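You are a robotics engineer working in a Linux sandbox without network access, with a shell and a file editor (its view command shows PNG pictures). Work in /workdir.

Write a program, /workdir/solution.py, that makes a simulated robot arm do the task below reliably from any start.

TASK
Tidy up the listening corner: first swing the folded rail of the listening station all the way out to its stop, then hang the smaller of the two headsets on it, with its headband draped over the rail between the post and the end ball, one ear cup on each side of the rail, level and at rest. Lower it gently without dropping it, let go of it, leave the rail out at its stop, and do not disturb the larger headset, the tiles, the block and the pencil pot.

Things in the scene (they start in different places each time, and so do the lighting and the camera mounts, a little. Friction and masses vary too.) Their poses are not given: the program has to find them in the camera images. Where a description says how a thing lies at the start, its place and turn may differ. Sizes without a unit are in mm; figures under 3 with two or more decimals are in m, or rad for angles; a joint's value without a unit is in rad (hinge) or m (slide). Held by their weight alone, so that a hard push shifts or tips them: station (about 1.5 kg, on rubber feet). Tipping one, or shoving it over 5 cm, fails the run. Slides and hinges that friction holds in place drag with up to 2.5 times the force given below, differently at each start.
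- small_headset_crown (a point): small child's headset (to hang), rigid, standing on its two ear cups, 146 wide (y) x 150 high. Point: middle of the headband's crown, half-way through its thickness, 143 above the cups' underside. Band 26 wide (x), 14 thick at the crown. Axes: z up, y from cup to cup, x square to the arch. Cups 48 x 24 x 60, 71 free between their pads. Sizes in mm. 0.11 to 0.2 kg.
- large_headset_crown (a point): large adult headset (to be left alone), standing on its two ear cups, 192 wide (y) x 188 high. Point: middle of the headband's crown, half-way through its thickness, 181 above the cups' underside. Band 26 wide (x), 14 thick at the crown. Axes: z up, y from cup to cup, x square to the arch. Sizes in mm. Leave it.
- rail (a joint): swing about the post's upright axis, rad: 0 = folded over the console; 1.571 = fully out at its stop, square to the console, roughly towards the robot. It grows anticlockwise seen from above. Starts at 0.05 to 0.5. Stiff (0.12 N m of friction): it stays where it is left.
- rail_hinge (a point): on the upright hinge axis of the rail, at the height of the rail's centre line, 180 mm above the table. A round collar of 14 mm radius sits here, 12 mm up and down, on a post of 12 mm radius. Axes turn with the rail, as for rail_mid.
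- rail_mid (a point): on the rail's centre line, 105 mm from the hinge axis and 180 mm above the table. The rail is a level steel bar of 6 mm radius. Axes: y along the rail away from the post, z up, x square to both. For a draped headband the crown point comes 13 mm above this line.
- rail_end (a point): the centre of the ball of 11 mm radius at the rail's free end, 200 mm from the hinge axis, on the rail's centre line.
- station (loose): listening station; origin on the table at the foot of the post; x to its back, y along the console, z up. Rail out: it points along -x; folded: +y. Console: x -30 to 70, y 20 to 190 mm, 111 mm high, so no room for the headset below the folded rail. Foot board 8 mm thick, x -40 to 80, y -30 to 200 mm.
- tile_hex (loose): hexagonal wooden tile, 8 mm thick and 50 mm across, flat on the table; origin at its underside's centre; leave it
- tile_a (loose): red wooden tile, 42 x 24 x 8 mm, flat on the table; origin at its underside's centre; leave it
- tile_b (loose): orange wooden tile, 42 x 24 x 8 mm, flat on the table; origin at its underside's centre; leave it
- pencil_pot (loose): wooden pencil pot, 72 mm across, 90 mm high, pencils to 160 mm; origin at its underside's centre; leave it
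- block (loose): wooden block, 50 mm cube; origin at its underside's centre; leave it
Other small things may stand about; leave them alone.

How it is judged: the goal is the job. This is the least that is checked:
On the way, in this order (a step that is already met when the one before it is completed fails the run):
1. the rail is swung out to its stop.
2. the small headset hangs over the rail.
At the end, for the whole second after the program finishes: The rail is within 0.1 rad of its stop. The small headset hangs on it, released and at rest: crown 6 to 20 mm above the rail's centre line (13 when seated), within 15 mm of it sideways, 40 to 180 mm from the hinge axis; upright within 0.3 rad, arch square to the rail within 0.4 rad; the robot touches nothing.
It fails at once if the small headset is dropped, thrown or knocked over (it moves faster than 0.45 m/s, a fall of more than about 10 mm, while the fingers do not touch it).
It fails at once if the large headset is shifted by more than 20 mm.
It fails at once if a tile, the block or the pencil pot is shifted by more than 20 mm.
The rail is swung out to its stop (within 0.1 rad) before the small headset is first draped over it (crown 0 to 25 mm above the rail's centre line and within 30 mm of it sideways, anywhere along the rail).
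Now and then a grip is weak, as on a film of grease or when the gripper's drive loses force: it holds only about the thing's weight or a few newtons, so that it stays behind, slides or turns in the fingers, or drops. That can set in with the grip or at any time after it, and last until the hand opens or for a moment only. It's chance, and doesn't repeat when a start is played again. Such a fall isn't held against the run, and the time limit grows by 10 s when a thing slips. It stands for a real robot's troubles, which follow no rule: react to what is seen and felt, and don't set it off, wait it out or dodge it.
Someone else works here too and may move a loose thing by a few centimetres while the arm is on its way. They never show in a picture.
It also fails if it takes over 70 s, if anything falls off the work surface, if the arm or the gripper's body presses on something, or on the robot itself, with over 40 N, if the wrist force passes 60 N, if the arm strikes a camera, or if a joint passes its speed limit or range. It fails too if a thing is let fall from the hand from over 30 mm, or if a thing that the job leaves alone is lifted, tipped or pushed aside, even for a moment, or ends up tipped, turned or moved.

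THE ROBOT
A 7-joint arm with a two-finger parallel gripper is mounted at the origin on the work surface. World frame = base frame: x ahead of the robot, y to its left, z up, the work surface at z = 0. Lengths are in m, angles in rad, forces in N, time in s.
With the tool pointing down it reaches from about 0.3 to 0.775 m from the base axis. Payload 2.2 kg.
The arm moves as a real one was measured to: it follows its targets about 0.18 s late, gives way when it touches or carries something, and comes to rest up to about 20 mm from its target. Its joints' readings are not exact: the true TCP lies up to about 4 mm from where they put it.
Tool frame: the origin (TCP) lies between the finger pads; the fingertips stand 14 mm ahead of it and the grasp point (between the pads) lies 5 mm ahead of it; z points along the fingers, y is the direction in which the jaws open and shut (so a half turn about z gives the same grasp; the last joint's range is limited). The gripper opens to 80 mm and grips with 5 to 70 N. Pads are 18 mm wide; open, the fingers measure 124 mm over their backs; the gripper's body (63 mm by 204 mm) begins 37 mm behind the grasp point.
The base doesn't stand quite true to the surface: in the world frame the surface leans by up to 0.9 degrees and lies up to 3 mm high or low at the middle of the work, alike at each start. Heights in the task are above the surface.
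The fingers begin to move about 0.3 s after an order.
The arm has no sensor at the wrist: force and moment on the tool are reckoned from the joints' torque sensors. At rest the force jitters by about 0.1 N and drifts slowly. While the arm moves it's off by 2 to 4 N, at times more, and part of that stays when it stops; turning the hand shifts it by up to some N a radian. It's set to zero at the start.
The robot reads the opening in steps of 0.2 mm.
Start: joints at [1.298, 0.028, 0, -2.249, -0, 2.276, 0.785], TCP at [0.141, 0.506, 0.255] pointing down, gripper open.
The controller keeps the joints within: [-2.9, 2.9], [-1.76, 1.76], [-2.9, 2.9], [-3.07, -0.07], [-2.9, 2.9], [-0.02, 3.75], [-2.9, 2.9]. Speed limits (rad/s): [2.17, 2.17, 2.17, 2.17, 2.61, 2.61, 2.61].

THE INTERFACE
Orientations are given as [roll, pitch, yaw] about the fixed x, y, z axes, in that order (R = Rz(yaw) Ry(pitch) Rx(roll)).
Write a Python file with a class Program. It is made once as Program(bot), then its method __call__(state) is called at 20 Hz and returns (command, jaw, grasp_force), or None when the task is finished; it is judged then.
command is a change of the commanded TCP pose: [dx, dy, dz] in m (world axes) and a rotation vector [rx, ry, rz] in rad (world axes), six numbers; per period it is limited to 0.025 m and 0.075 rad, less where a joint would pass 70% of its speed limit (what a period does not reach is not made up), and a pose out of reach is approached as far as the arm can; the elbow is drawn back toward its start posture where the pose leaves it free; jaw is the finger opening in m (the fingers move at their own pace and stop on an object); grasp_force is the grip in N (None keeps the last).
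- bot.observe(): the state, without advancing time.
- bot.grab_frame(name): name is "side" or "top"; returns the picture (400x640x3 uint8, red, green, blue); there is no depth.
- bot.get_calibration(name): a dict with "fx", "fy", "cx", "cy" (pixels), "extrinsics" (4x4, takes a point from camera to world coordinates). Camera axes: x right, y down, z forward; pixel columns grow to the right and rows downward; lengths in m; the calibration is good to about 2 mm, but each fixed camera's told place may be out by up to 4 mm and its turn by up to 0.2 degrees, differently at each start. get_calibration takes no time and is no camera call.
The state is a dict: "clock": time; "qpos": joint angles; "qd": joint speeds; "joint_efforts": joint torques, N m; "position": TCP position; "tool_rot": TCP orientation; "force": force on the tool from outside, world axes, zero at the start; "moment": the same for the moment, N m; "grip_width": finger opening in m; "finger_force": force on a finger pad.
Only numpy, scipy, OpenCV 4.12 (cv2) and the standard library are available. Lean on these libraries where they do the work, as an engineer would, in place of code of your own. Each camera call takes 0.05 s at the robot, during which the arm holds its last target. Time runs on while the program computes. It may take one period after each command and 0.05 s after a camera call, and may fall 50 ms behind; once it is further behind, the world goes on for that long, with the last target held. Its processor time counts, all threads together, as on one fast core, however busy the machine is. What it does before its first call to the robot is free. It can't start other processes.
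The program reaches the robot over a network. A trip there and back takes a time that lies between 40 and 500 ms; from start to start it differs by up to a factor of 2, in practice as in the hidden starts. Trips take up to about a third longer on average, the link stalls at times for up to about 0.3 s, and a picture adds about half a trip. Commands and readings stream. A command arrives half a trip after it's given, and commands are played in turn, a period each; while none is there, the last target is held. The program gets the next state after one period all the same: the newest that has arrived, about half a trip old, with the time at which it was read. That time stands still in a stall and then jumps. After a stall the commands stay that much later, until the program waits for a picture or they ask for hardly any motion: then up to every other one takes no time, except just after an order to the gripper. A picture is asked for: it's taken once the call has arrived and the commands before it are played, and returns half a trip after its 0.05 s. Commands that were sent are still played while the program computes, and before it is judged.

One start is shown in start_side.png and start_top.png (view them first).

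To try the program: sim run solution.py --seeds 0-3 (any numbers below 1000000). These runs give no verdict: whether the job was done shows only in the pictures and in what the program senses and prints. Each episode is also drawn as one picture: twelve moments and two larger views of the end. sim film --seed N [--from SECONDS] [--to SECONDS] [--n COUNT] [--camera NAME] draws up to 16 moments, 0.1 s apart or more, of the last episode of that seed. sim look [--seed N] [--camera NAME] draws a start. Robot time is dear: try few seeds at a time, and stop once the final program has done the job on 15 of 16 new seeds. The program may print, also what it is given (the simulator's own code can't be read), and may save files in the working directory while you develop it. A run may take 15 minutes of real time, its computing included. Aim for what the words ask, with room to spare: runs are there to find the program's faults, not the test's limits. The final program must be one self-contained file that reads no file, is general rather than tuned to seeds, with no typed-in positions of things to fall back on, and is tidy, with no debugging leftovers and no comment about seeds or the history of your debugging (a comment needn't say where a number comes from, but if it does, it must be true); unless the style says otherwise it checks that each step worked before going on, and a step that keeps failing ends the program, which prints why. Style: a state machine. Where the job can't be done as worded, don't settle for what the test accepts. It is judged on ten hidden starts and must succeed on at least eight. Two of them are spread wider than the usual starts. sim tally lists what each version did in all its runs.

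View /workdir/start_side.png

View /workdir/start_top.png

```bash
cd /workdir; ls -la; sim --help; sim run --help; sim look --help; sim film --help; nproc; python3 -c "import cv2,scipy,numpy,sys;print(sys.version,cv2.__version__,scipy.__version__,numpy.__version__)"; pip list 2>/dev/null
```

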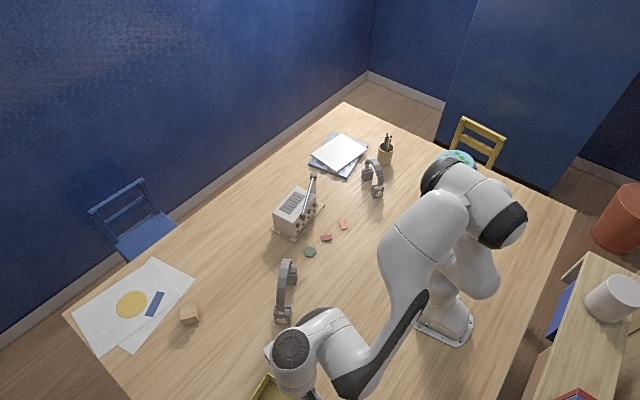

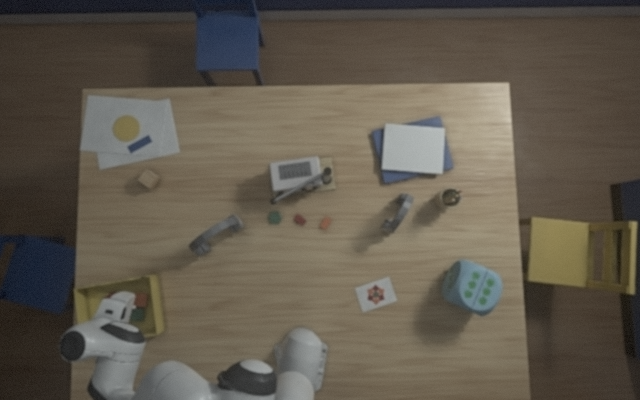

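```text
total 684
drwxr-xr-x  3 agent agent   4096 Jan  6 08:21 .
drwxr-xr-x 23 root  root    4096 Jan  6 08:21 ..
drwxr-xr-x  2 agent agent   4096 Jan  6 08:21 pics
-rw-r--r--  1 agent agent 378198 Jan  1  1970 start_side.png
-rw-r--r--  1 agent agent 306302 Jan  1  1970 start_top.png
usage: sim [-h] {run,look,film,tally} ...

positional arguments:
  {run,look,film,tally}

options:
  -h, --help            show this help message and exit
usage: sim run [-h] [--seeds SEEDS] [--film] program

positional arguments:
  program

options:
  -h, --help     show this help message and exit
  --seeds SEEDS
  --film
usage: sim look [-h] [--seed SEED] [--camera CAMERA]

options:
  -h, --help       show this help message and exit
  --seed SEED
  --camera CAMERA
usage: sim film [-h] [--seed SEED] [--from START] [--to STOP] [--n N]
                [--camera CAMERA]

options:
  -h, --help       show this help message and exit
  --seed SEED
  --from START
  --to STOP
  --n N
  --camera CAMERA
4
3.13.15 (main, Aug  5 2026, 12:25:43) [GCC 15.3.0] 4.12.0 1.16.1 2.3.5
```

```bash
cd /workdir; for s in 0 1 2; do sim look --seed $s; done; ls -la pics; sim tally
python3 -c "
import cv2
a=cv2.imread('start_top.png')[130:280,170:480];b=cv2.imread('start_side.png')[130:340,230:420]
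cv2.imwrite('/tmp/a.png',cv2.resize(a,None,fx=5,fy=5,interpolation=cv2.INTER_CUBIC));cv2.imwrite('/tmp/b.png',cv2.resize(b,None,fx=5,fy=5,interpolation=cv2.INTER_CUBIC))"
```

View /tmp/a.png

View /tmp/b.png

```text
picture: /workdir/pics/look_1.png
picture: /workdir/pics/look_2.png
picture: /workdir/pics/look_3.png
total 1132
drwxr-xr-x 2 agent agent   4096 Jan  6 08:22 .
drwxr-xr-x 3 agent agent   4096 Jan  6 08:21 ..
-rw-r--r-- 1 agent agent 383866 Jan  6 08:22 look_1.png
-rw-r--r-- 1 agent agent 381305 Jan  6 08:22 look_2.png
-rw-r--r-- 1 agent agent 377697 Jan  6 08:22 look_3.png
no runs yet
```

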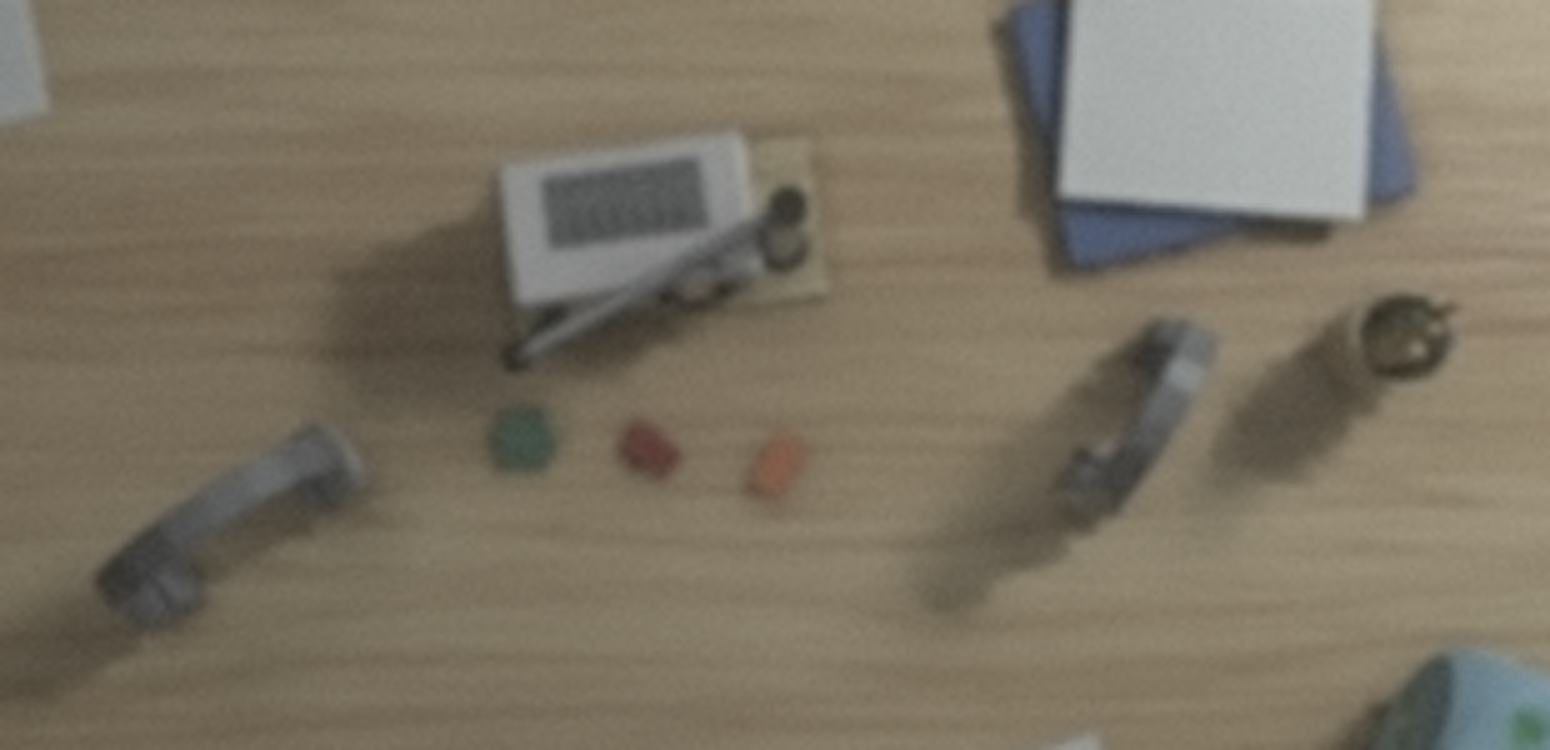

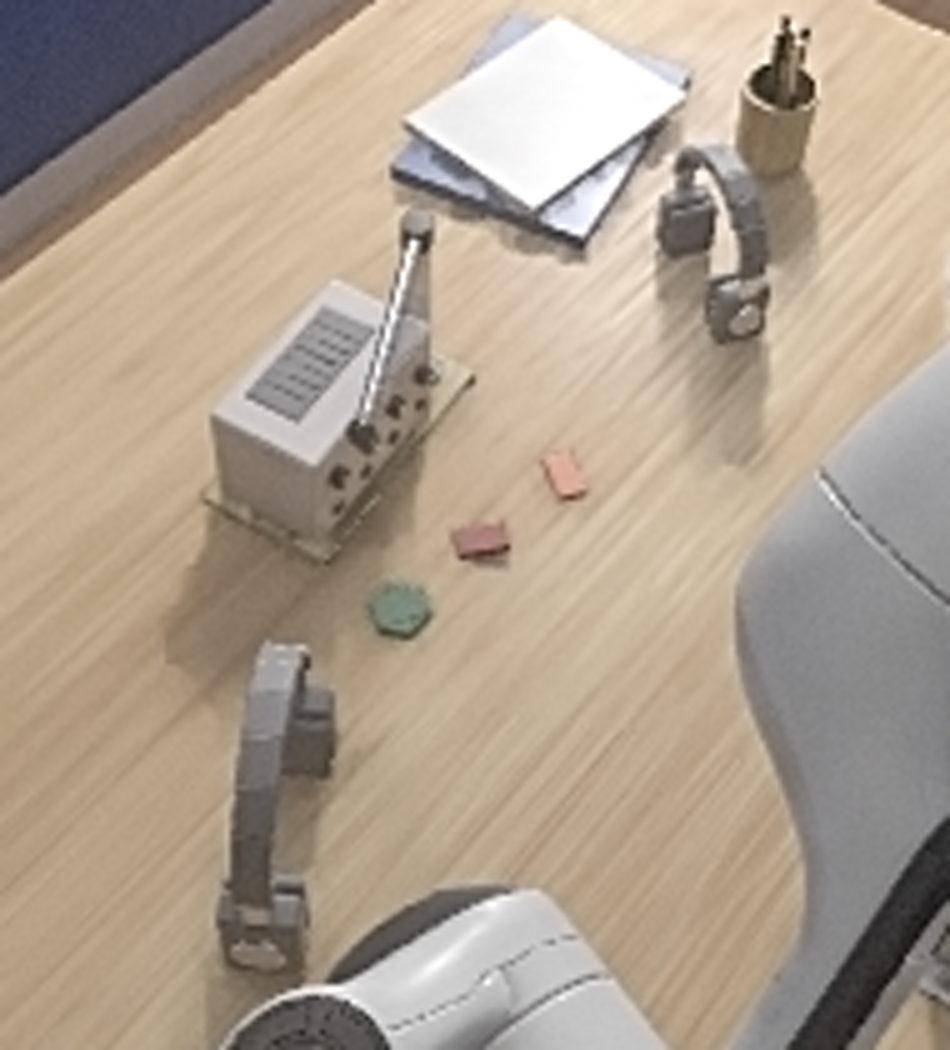

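```bash
cd /workdir; mkdir -p looks; for s in $(seq 0 15); do for c in top side; do p=$(sim look --seed $s --camera $c | awk '{print $2}'); mv $p looks/${s}_$c.png; done; done
python3 -c "
import cv2,numpy as np
for c in ['top','side']:
  ims=[cv2.imread(f'looks/{s}_{c}.png') for s in range(12)]
  print(ims[0].shape)
  cv2.imwrite(f'/tmp/{c}.png',np.vstack([np.hstack(ims[i*3:i*3+3]) for i in range(4)]))"
```

View /tmp/top.png

View /tmp/side.png

```text
(400, 640, 3)
(400, 640, 3)
```

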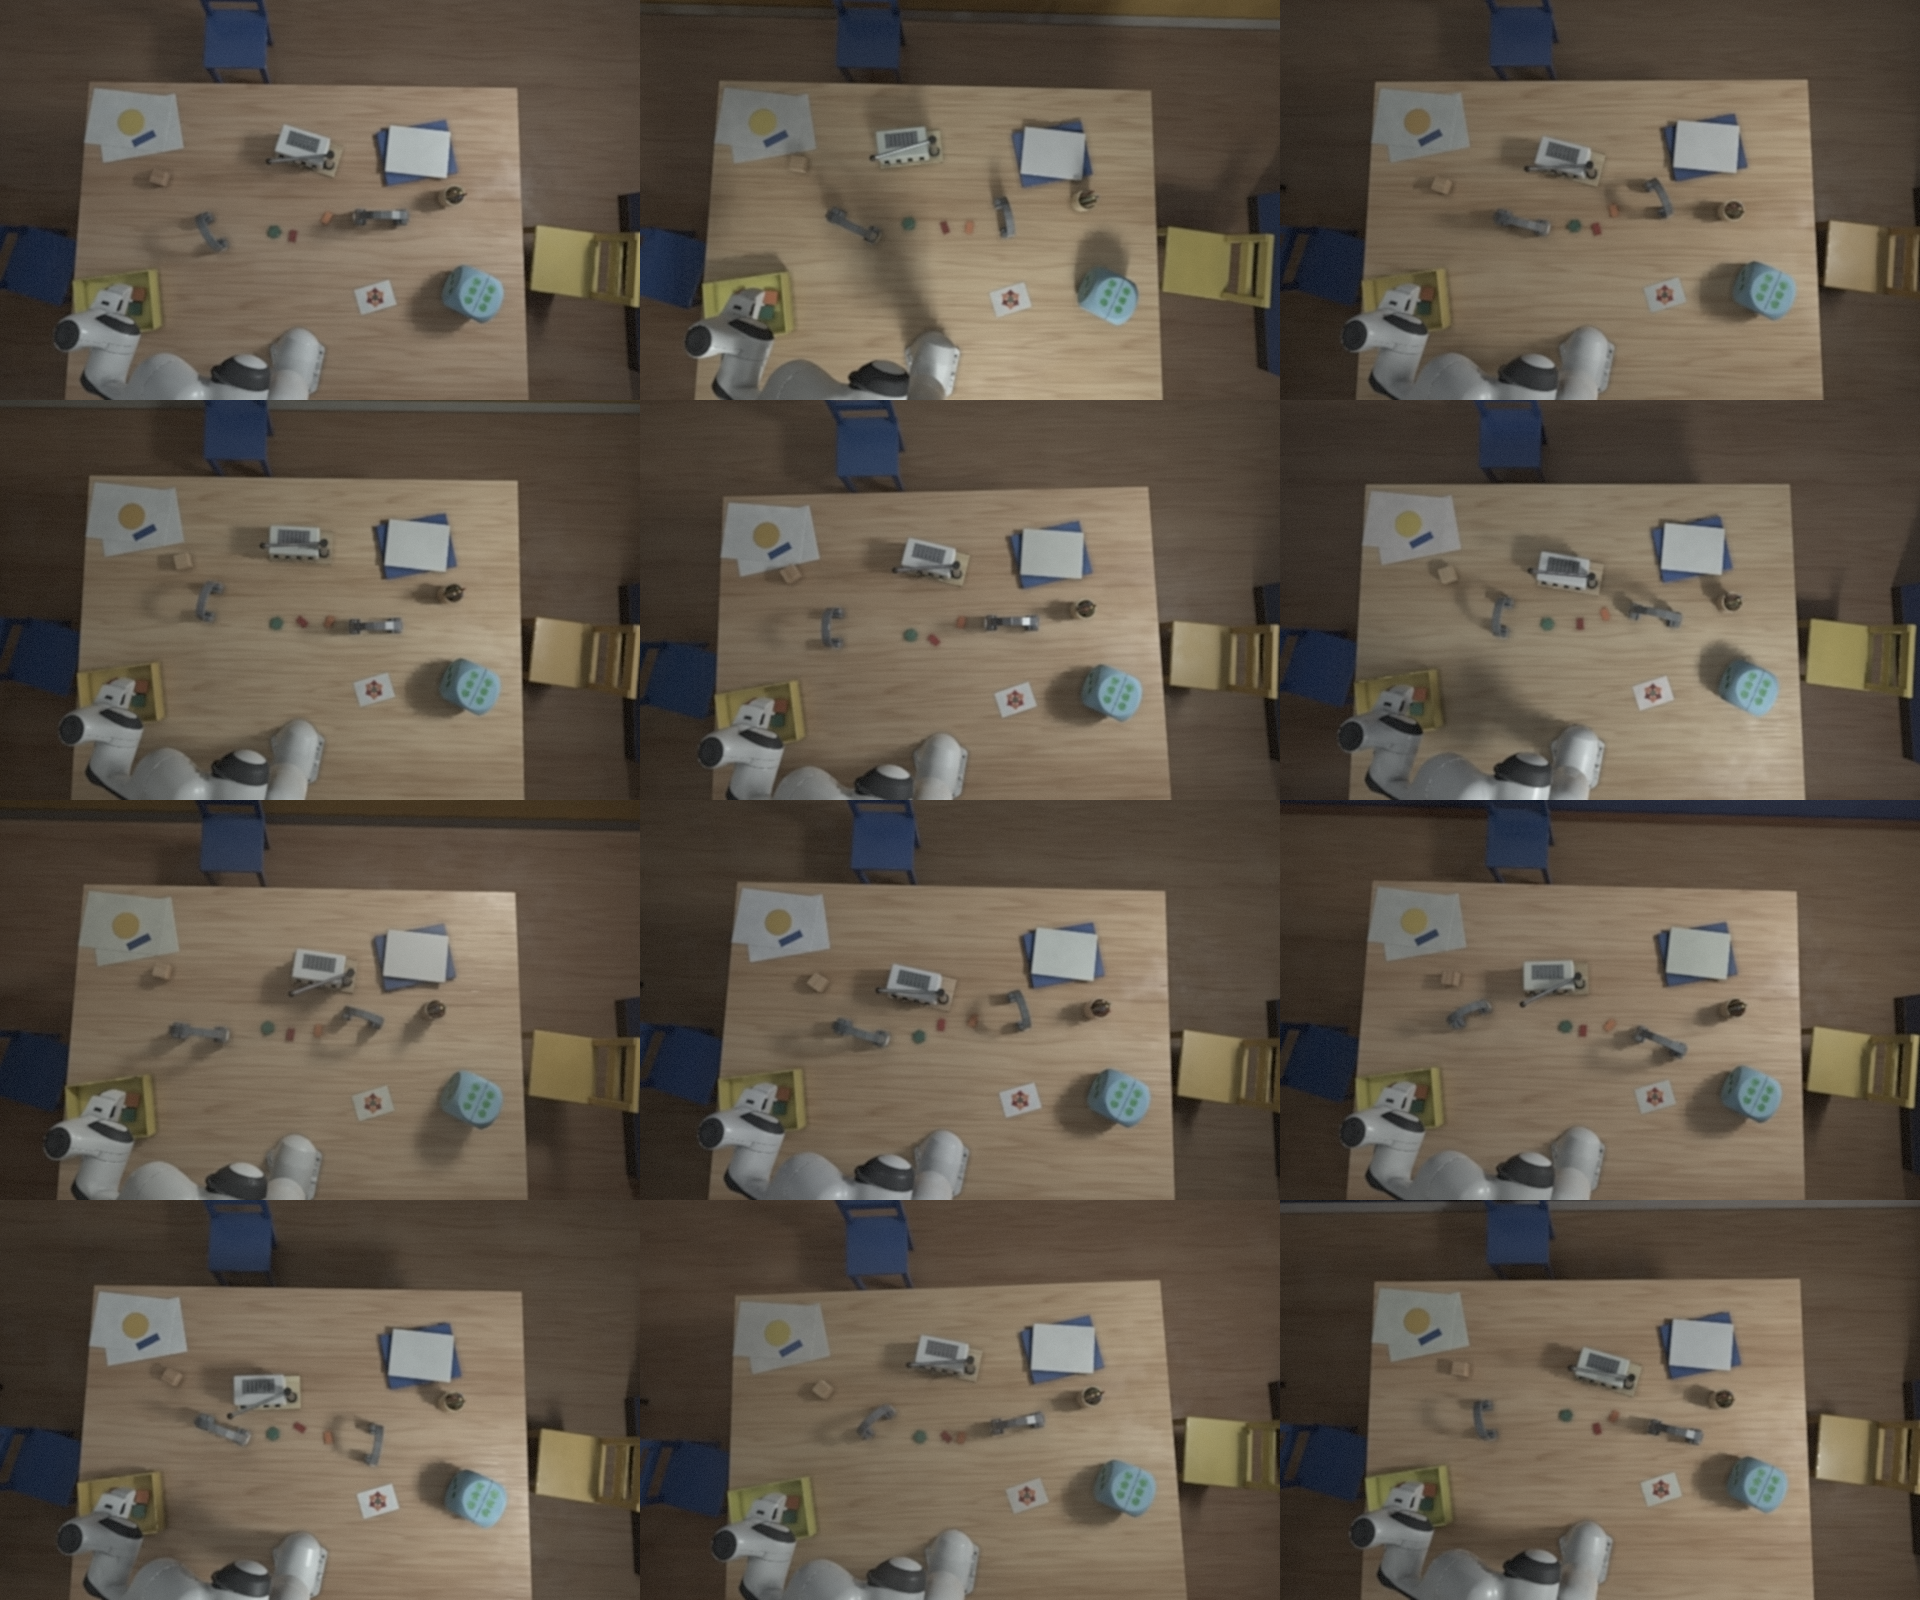

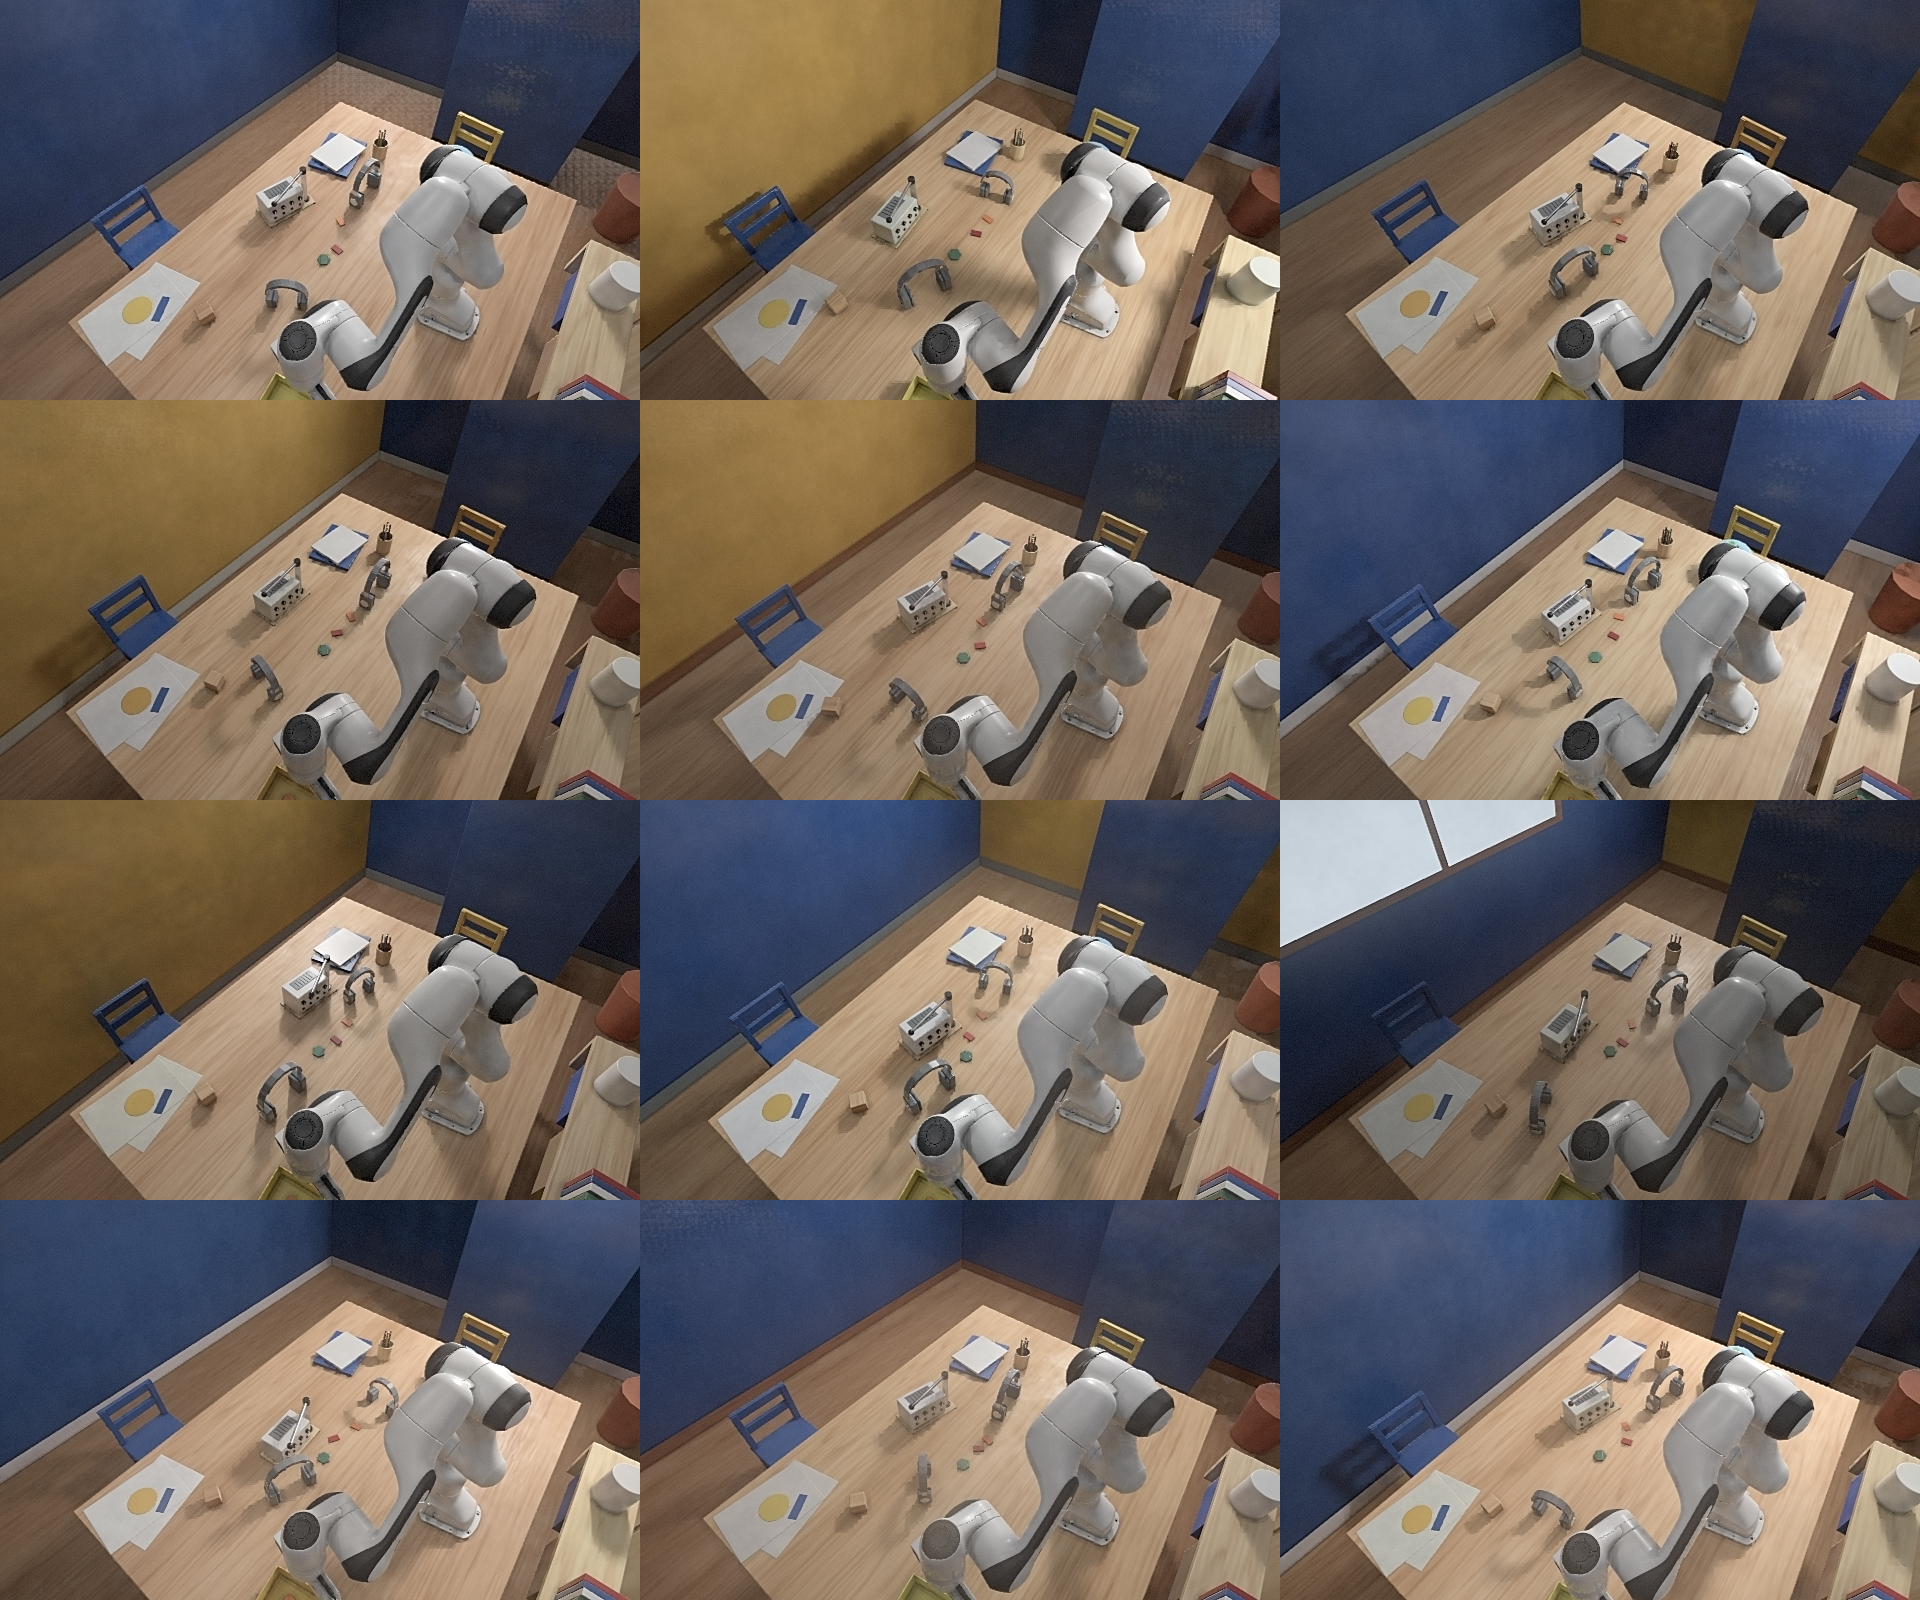

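```bash
cd /workdir; mkdir -p data; cat > grab.py <<'E'
import numpy as np, pickle, time
class Program:
    def __init__(s,bot): s.bot=bot
    def __call__(s,st):
        b=s.bot; d={'state':st}
        t=[b.observe()['clock']]
        for c in('top','side'):
            d[c]=b.grab_frame(c); d[c+'_cal']=b.get_calibration(c); t.append(b.observe()['clock'])
        d['top2']=b.grab_frame('top')
        n='%06d'%(int(d['top'].sum())%1000000)
        pickle.dump(d,open(f'data/g{n}.pkl','wb')); print(n,np.round(t,3))
        return None
E
time sim run grab.py --seeds 0-11; ls data pics
python3 -c "
import pickle,glob,numpy as np
np.set_printoptions(precision=4,suppress=True)
for f in glob.glob('data/*.pkl')[:2]:
  d=pickle.load(open(f,'rb'));print(d['state'],d['top_cal'],d['side_cal'])"
```

```text
seed 0: ran (1.77 s)
  peaks (forces smoothed over 0.04 s; joint_speed as a share of its limit): {'wrist_N': 0.04, 'joint_speed': 0.0}
  printed:
    925345 [0.    0.117 0.258]
seed 1: ran (1.83 s)
  peaks (forces smoothed over 0.04 s; joint_speed as a share of its limit): {'wrist_N': 0.04, 'joint_speed': 0.0}
  printed:
    366646 [0.    0.133 0.3  ]
seed 2: ran (1.93 s)
  peaks (forces smoothed over 0.04 s; joint_speed as a share of its limit): {'wrist_N': 0.04, 'joint_speed': 0.0}
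  printed:
    721969 [0.    0.233 0.392]
seed 3: ran (1.85 s)
  peaks (forces smoothed over 0.04 s; joint_speed as a share of its limit): {'wrist_N': 0.04, 'joint_speed': 0.0}
  printed:
    228612 [0.    0.142 0.317]
seed 4: ran (1.79 s)
  peaks (forces smoothed over 0.04 s; joint_speed as a share of its limit): {'wrist_N': 0.04, 'joint_speed': 0.0}
  printed:
    322903 [0.    0.133 0.275]
seed 5: ran (1.97 s)
  peaks (forces smoothed over 0.04 s; joint_speed as a share of its limit): {'wrist_N': 0.04, 'joint_speed': 0.0}
  printed:
    077746 [0.    0.108 0.475]
seed 6: ran (1.75 s)
  peaks (forces smoothed over 0.04 s; joint_speed as a share of its limit): {'wrist_N': 0.04, 'joint_speed': 0.0}
  printed:
    244022 [0.    0.108 0.275]
seed 7: ran (1.73 s)
  peaks (forces smoothed over 0.04 s; joint_speed as a share of its limit): {'wrist_N': 0.04, 'joint_speed': 0.0}
  printed:
    738836 [0.    0.1   0.258]
seed 8: ran (1.73 s)
  peaks (forces smoothed over 0.04 s; joint_speed as a share of its limit): {'wrist_N': 0.04, 'joint_speed': 0.0}
  printed:
    587056 [0.    0.117 0.258]
seed 9: ran (1.67 s)
  peaks (forces smoothed over 0.04 s; joint_speed as a share of its limit): {'wrist_N': 0.04, 'joint_speed': 0.0}
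  printed:
    156953 [0.    0.1   0.217]
seed 10: ran (1.74 s)
  peaks (forces smoothed over 0.04 s; joint_speed as a share of its limit): {'wrist_N': 0.04, 'joint_speed': 0.0}
  printed:
    782908 [0.    0.125 0.258]
seed 11: ran (1.72 s)
  peaks (forces smoothed over 0.04 s; joint_speed as a share of its limit): {'wrist_N': 0.04, 'joint_speed': 0.0}
  printed:
    424709 [0.    0.108 0.25 ]
12 run
data:
g077746.pkl
g156953.pkl
g228612.pkl
g244022.pkl
g322903.pkl
g366646.pkl
g424709.pkl
g587056.pkl
g721969.pkl
g738836.pkl
g782908.pkl
g925345.pkl

pics:
look_1.png
look_2.png
look_3.png
{'clock': 0.0, 'qpos': array([ 1.2979,  0.0324,  0.0001, -2.2493,  0.    ,  2.2766,  0.7854]), 'qd': array([-0.002 , -0.0001,  0.0026,  0.0016,  0.0011,  0.0027,  0.0012]), 'joint_efforts': array([  0.1274, -30.1554,   0.1576,  21.387 ,   0.4745,   2.4338,
         0.029 ]), 'position': array([0.1413, 0.5051, 0.2521]), 'tool_rot': array([-3.1416,  0.0051,  1.298 ]), 'force': array([0., 0., 0.]), 'moment': array([ 0.0036, -0.0083,  0.0024]), 'finger_force': 0.0, 'grip_width': 0.08058499999999999} {'fx': 426.5558425010302, 'fy': 426.5558425010302, 'cx': 317.99435175139473, 'cy': 197.23906205862153, 'extrinsics': array([[ 0.0141, -0.9931,  0.116 ,  0.3574],
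       [-0.9998, -0.0157, -0.0134, -0.0569],
       [ 0.0151, -0.1158, -0.9932,  1.5233],
       [ 0.    ,  0.    ,  0.    ,  1.    ]])} {'fx': 361.83309602020614, 'fy': 361.83309602020614, 'cx': 323.6716299636303, 'cy': 198.4277917050811, 'extrinsics': array([[-0.8136, -0.4359,  0.3847, -0.0249],
       [-0.5813,  0.6225, -0.5241,  0.6557],
       [-0.011 , -0.65  , -0.7599,  1.1816],
       [ 0.    ,  0.    ,  0.    ,  1.    ]])}
{'clock': 0.0, 'qpos': array([ 1.2979,  0.0324,  0.0001, -2.2493,  0.    ,  2.2766,  0.7854]), 'qd': array([ 0.0001,  0.0001,  0.0001,  0.0001,  0.0003, -0.0008, -0.0019]), 'joint_efforts': array([  0.1353, -30.1631,   0.1528,  21.3778,   0.4727,   2.4329,
         0.0255]), 'position': array([0.1413, 0.5051, 0.2521]), 'tool_rot': array([-3.1416,  0.0051,  1.298 ]), 'force': array([0., 0., 0.]), 'moment': array([-0.001 ,  0.0056, -0.006 ]), 'finger_force': 0.0, 'grip_width': 0.08058499999999999} {'fx': 426.5558425010302, 'fy': 426.5558425010302, 'cx': 317.99435175139473, 'cy': 197.23906205862153, 'extrinsics': array([[ 0.022 , -0.9936,  0.111 ,  0.3562],
       [-0.9998, -0.0222, -0.0006, -0.062 ],
       [ 0.0031, -0.1109, -0.9938,  1.5559],
       [ 0.    ,  0.    ,  0.    ,  1.    ]])} {'fx': 361.83309602020614, 'fy': 361.83309602020614, 'cx': 323.6716299636303, 'cy': 198.4277917050811, 'extrinsics': array([[-0.7964, -0.4582,  0.3948, -0.0159],
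       [-0.6048,  0.5951, -0.5292,  0.6769],
       [ 0.0075, -0.6602, -0.751 ,  1.1797],
       [ 0.    ,  0.    ,  0.    ,  1.    ]])}

real	0m7.820s
user	0m0.021s
sys	0m0.013s
```

```bash
cd /workdir; i=0; for n in 925345 366646 721969 228612 322903 077746 244022 738836 587056 156953 782908 424709; do mv data/g$n.pkl data/s$i.pkl; i=$((i+1)); done
cat > /tmp/v.py <<'E'
import pickle,numpy as np,cv2
rows=[]
for i in [0,1,2,6,8,10]:
    d=pickle.load(open(f'data/s{i}.pkl','rb'))
    o=[]
    for c,sl in(('top',np.s_[110:270,160:470]),('side',np.s_[140:330,220:420])):
        im=d[c][sl].astype(np.float32)
        im=cv2.resize(im,None,fx=380/im.shape[0],fy=380/im.shape[0],interpolation=cv2.INTER_CUBIC)
        g=cv2.GaussianBlur(im,(0,0),1)
        ch=(g[...,0]-g[...,2])/(g[...,0]+g[...,2]+1)
        o+= [np.clip(im*150/im.mean(),0,255)[...,::-1]] if c=='side' else []
        o+=[np.repeat(np.clip(ch*800+40,0,255)[...,None],3,2)]
    rows.append(np.hstack(o))
cv2.imwrite('/tmp/a.png',np.vstack(rows))
E
python3 /tmp/v.py
```

View /tmp/a.png

```text
[ WARN:0@0.119] global loadsave.cpp:1063 imwrite_ Unsupported depth image for selected encoder is fallbacked to CV_8U.
```

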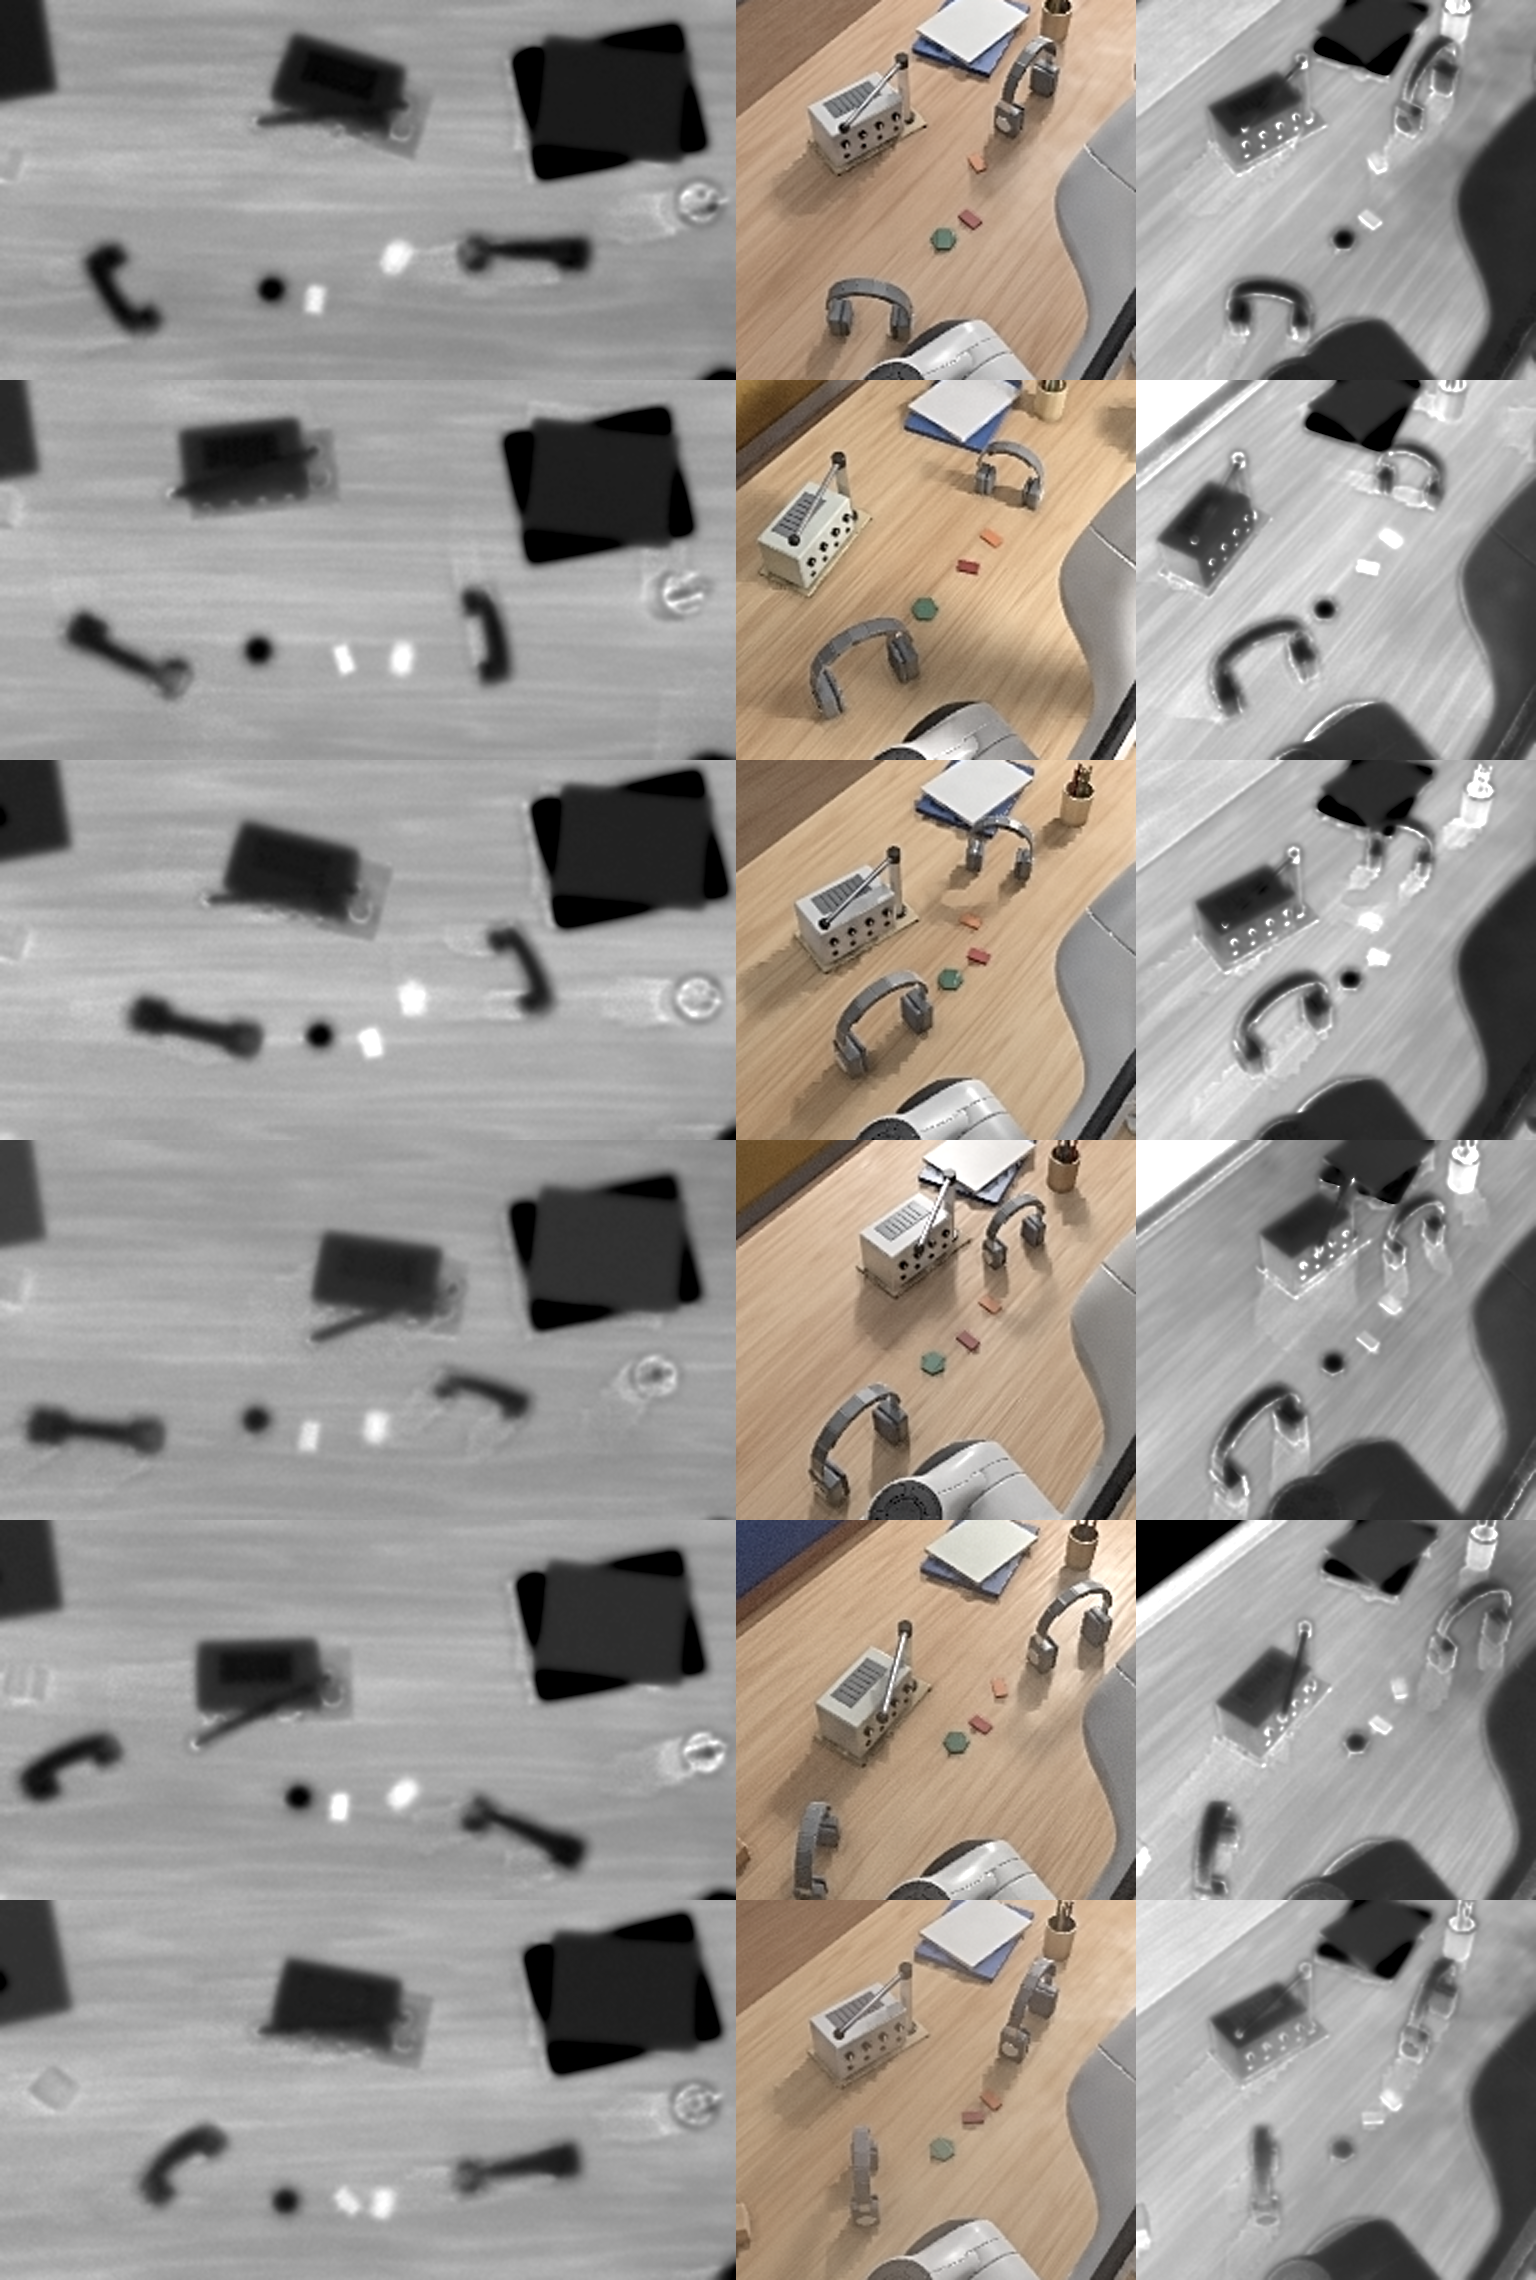

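```bash
cd /workdir; cat > /tmp/v.py <<'E'
import pickle,numpy as np,cv2
def crop(i,c,u,v,r=32,f=7):
    d=pickle.load(open(f'data/s{i}.pkl','rb'))
    im=d[c][v-r:v+r,u-r:u+r].astype(np.float32)
    return np.clip(cv2.resize(im,None,fx=f,fy=f,interpolation=cv2.INTER_LANCZOS4)*140/im.mean(),0,255)[...,::-1].astype(np.uint8)
L=[(0,'side',287,295),(3,'side',266,277),(5,'side',283,278),(11,'side',273,308),(1,'side',283,283),(7,'side',290,286),(6,'side',358,186),(1,'side',356,187),(0,'side',285,197),(7,'side',288,224),(9,'side',287,229),(1,'side',257,210),(0,'top',305,150),(6,'top',322,172),(9,'top',263,195),(1,'top',265,147)]
o=[crop(*l,r=36,f=6) for l in L]
cv2.imwrite('/tmp/a.png',np.vstack([np.hstack(o[i:i+4]) for i in range(0,16,4)]))
E
python3 /tmp/v.py
```

View /tmp/a.png

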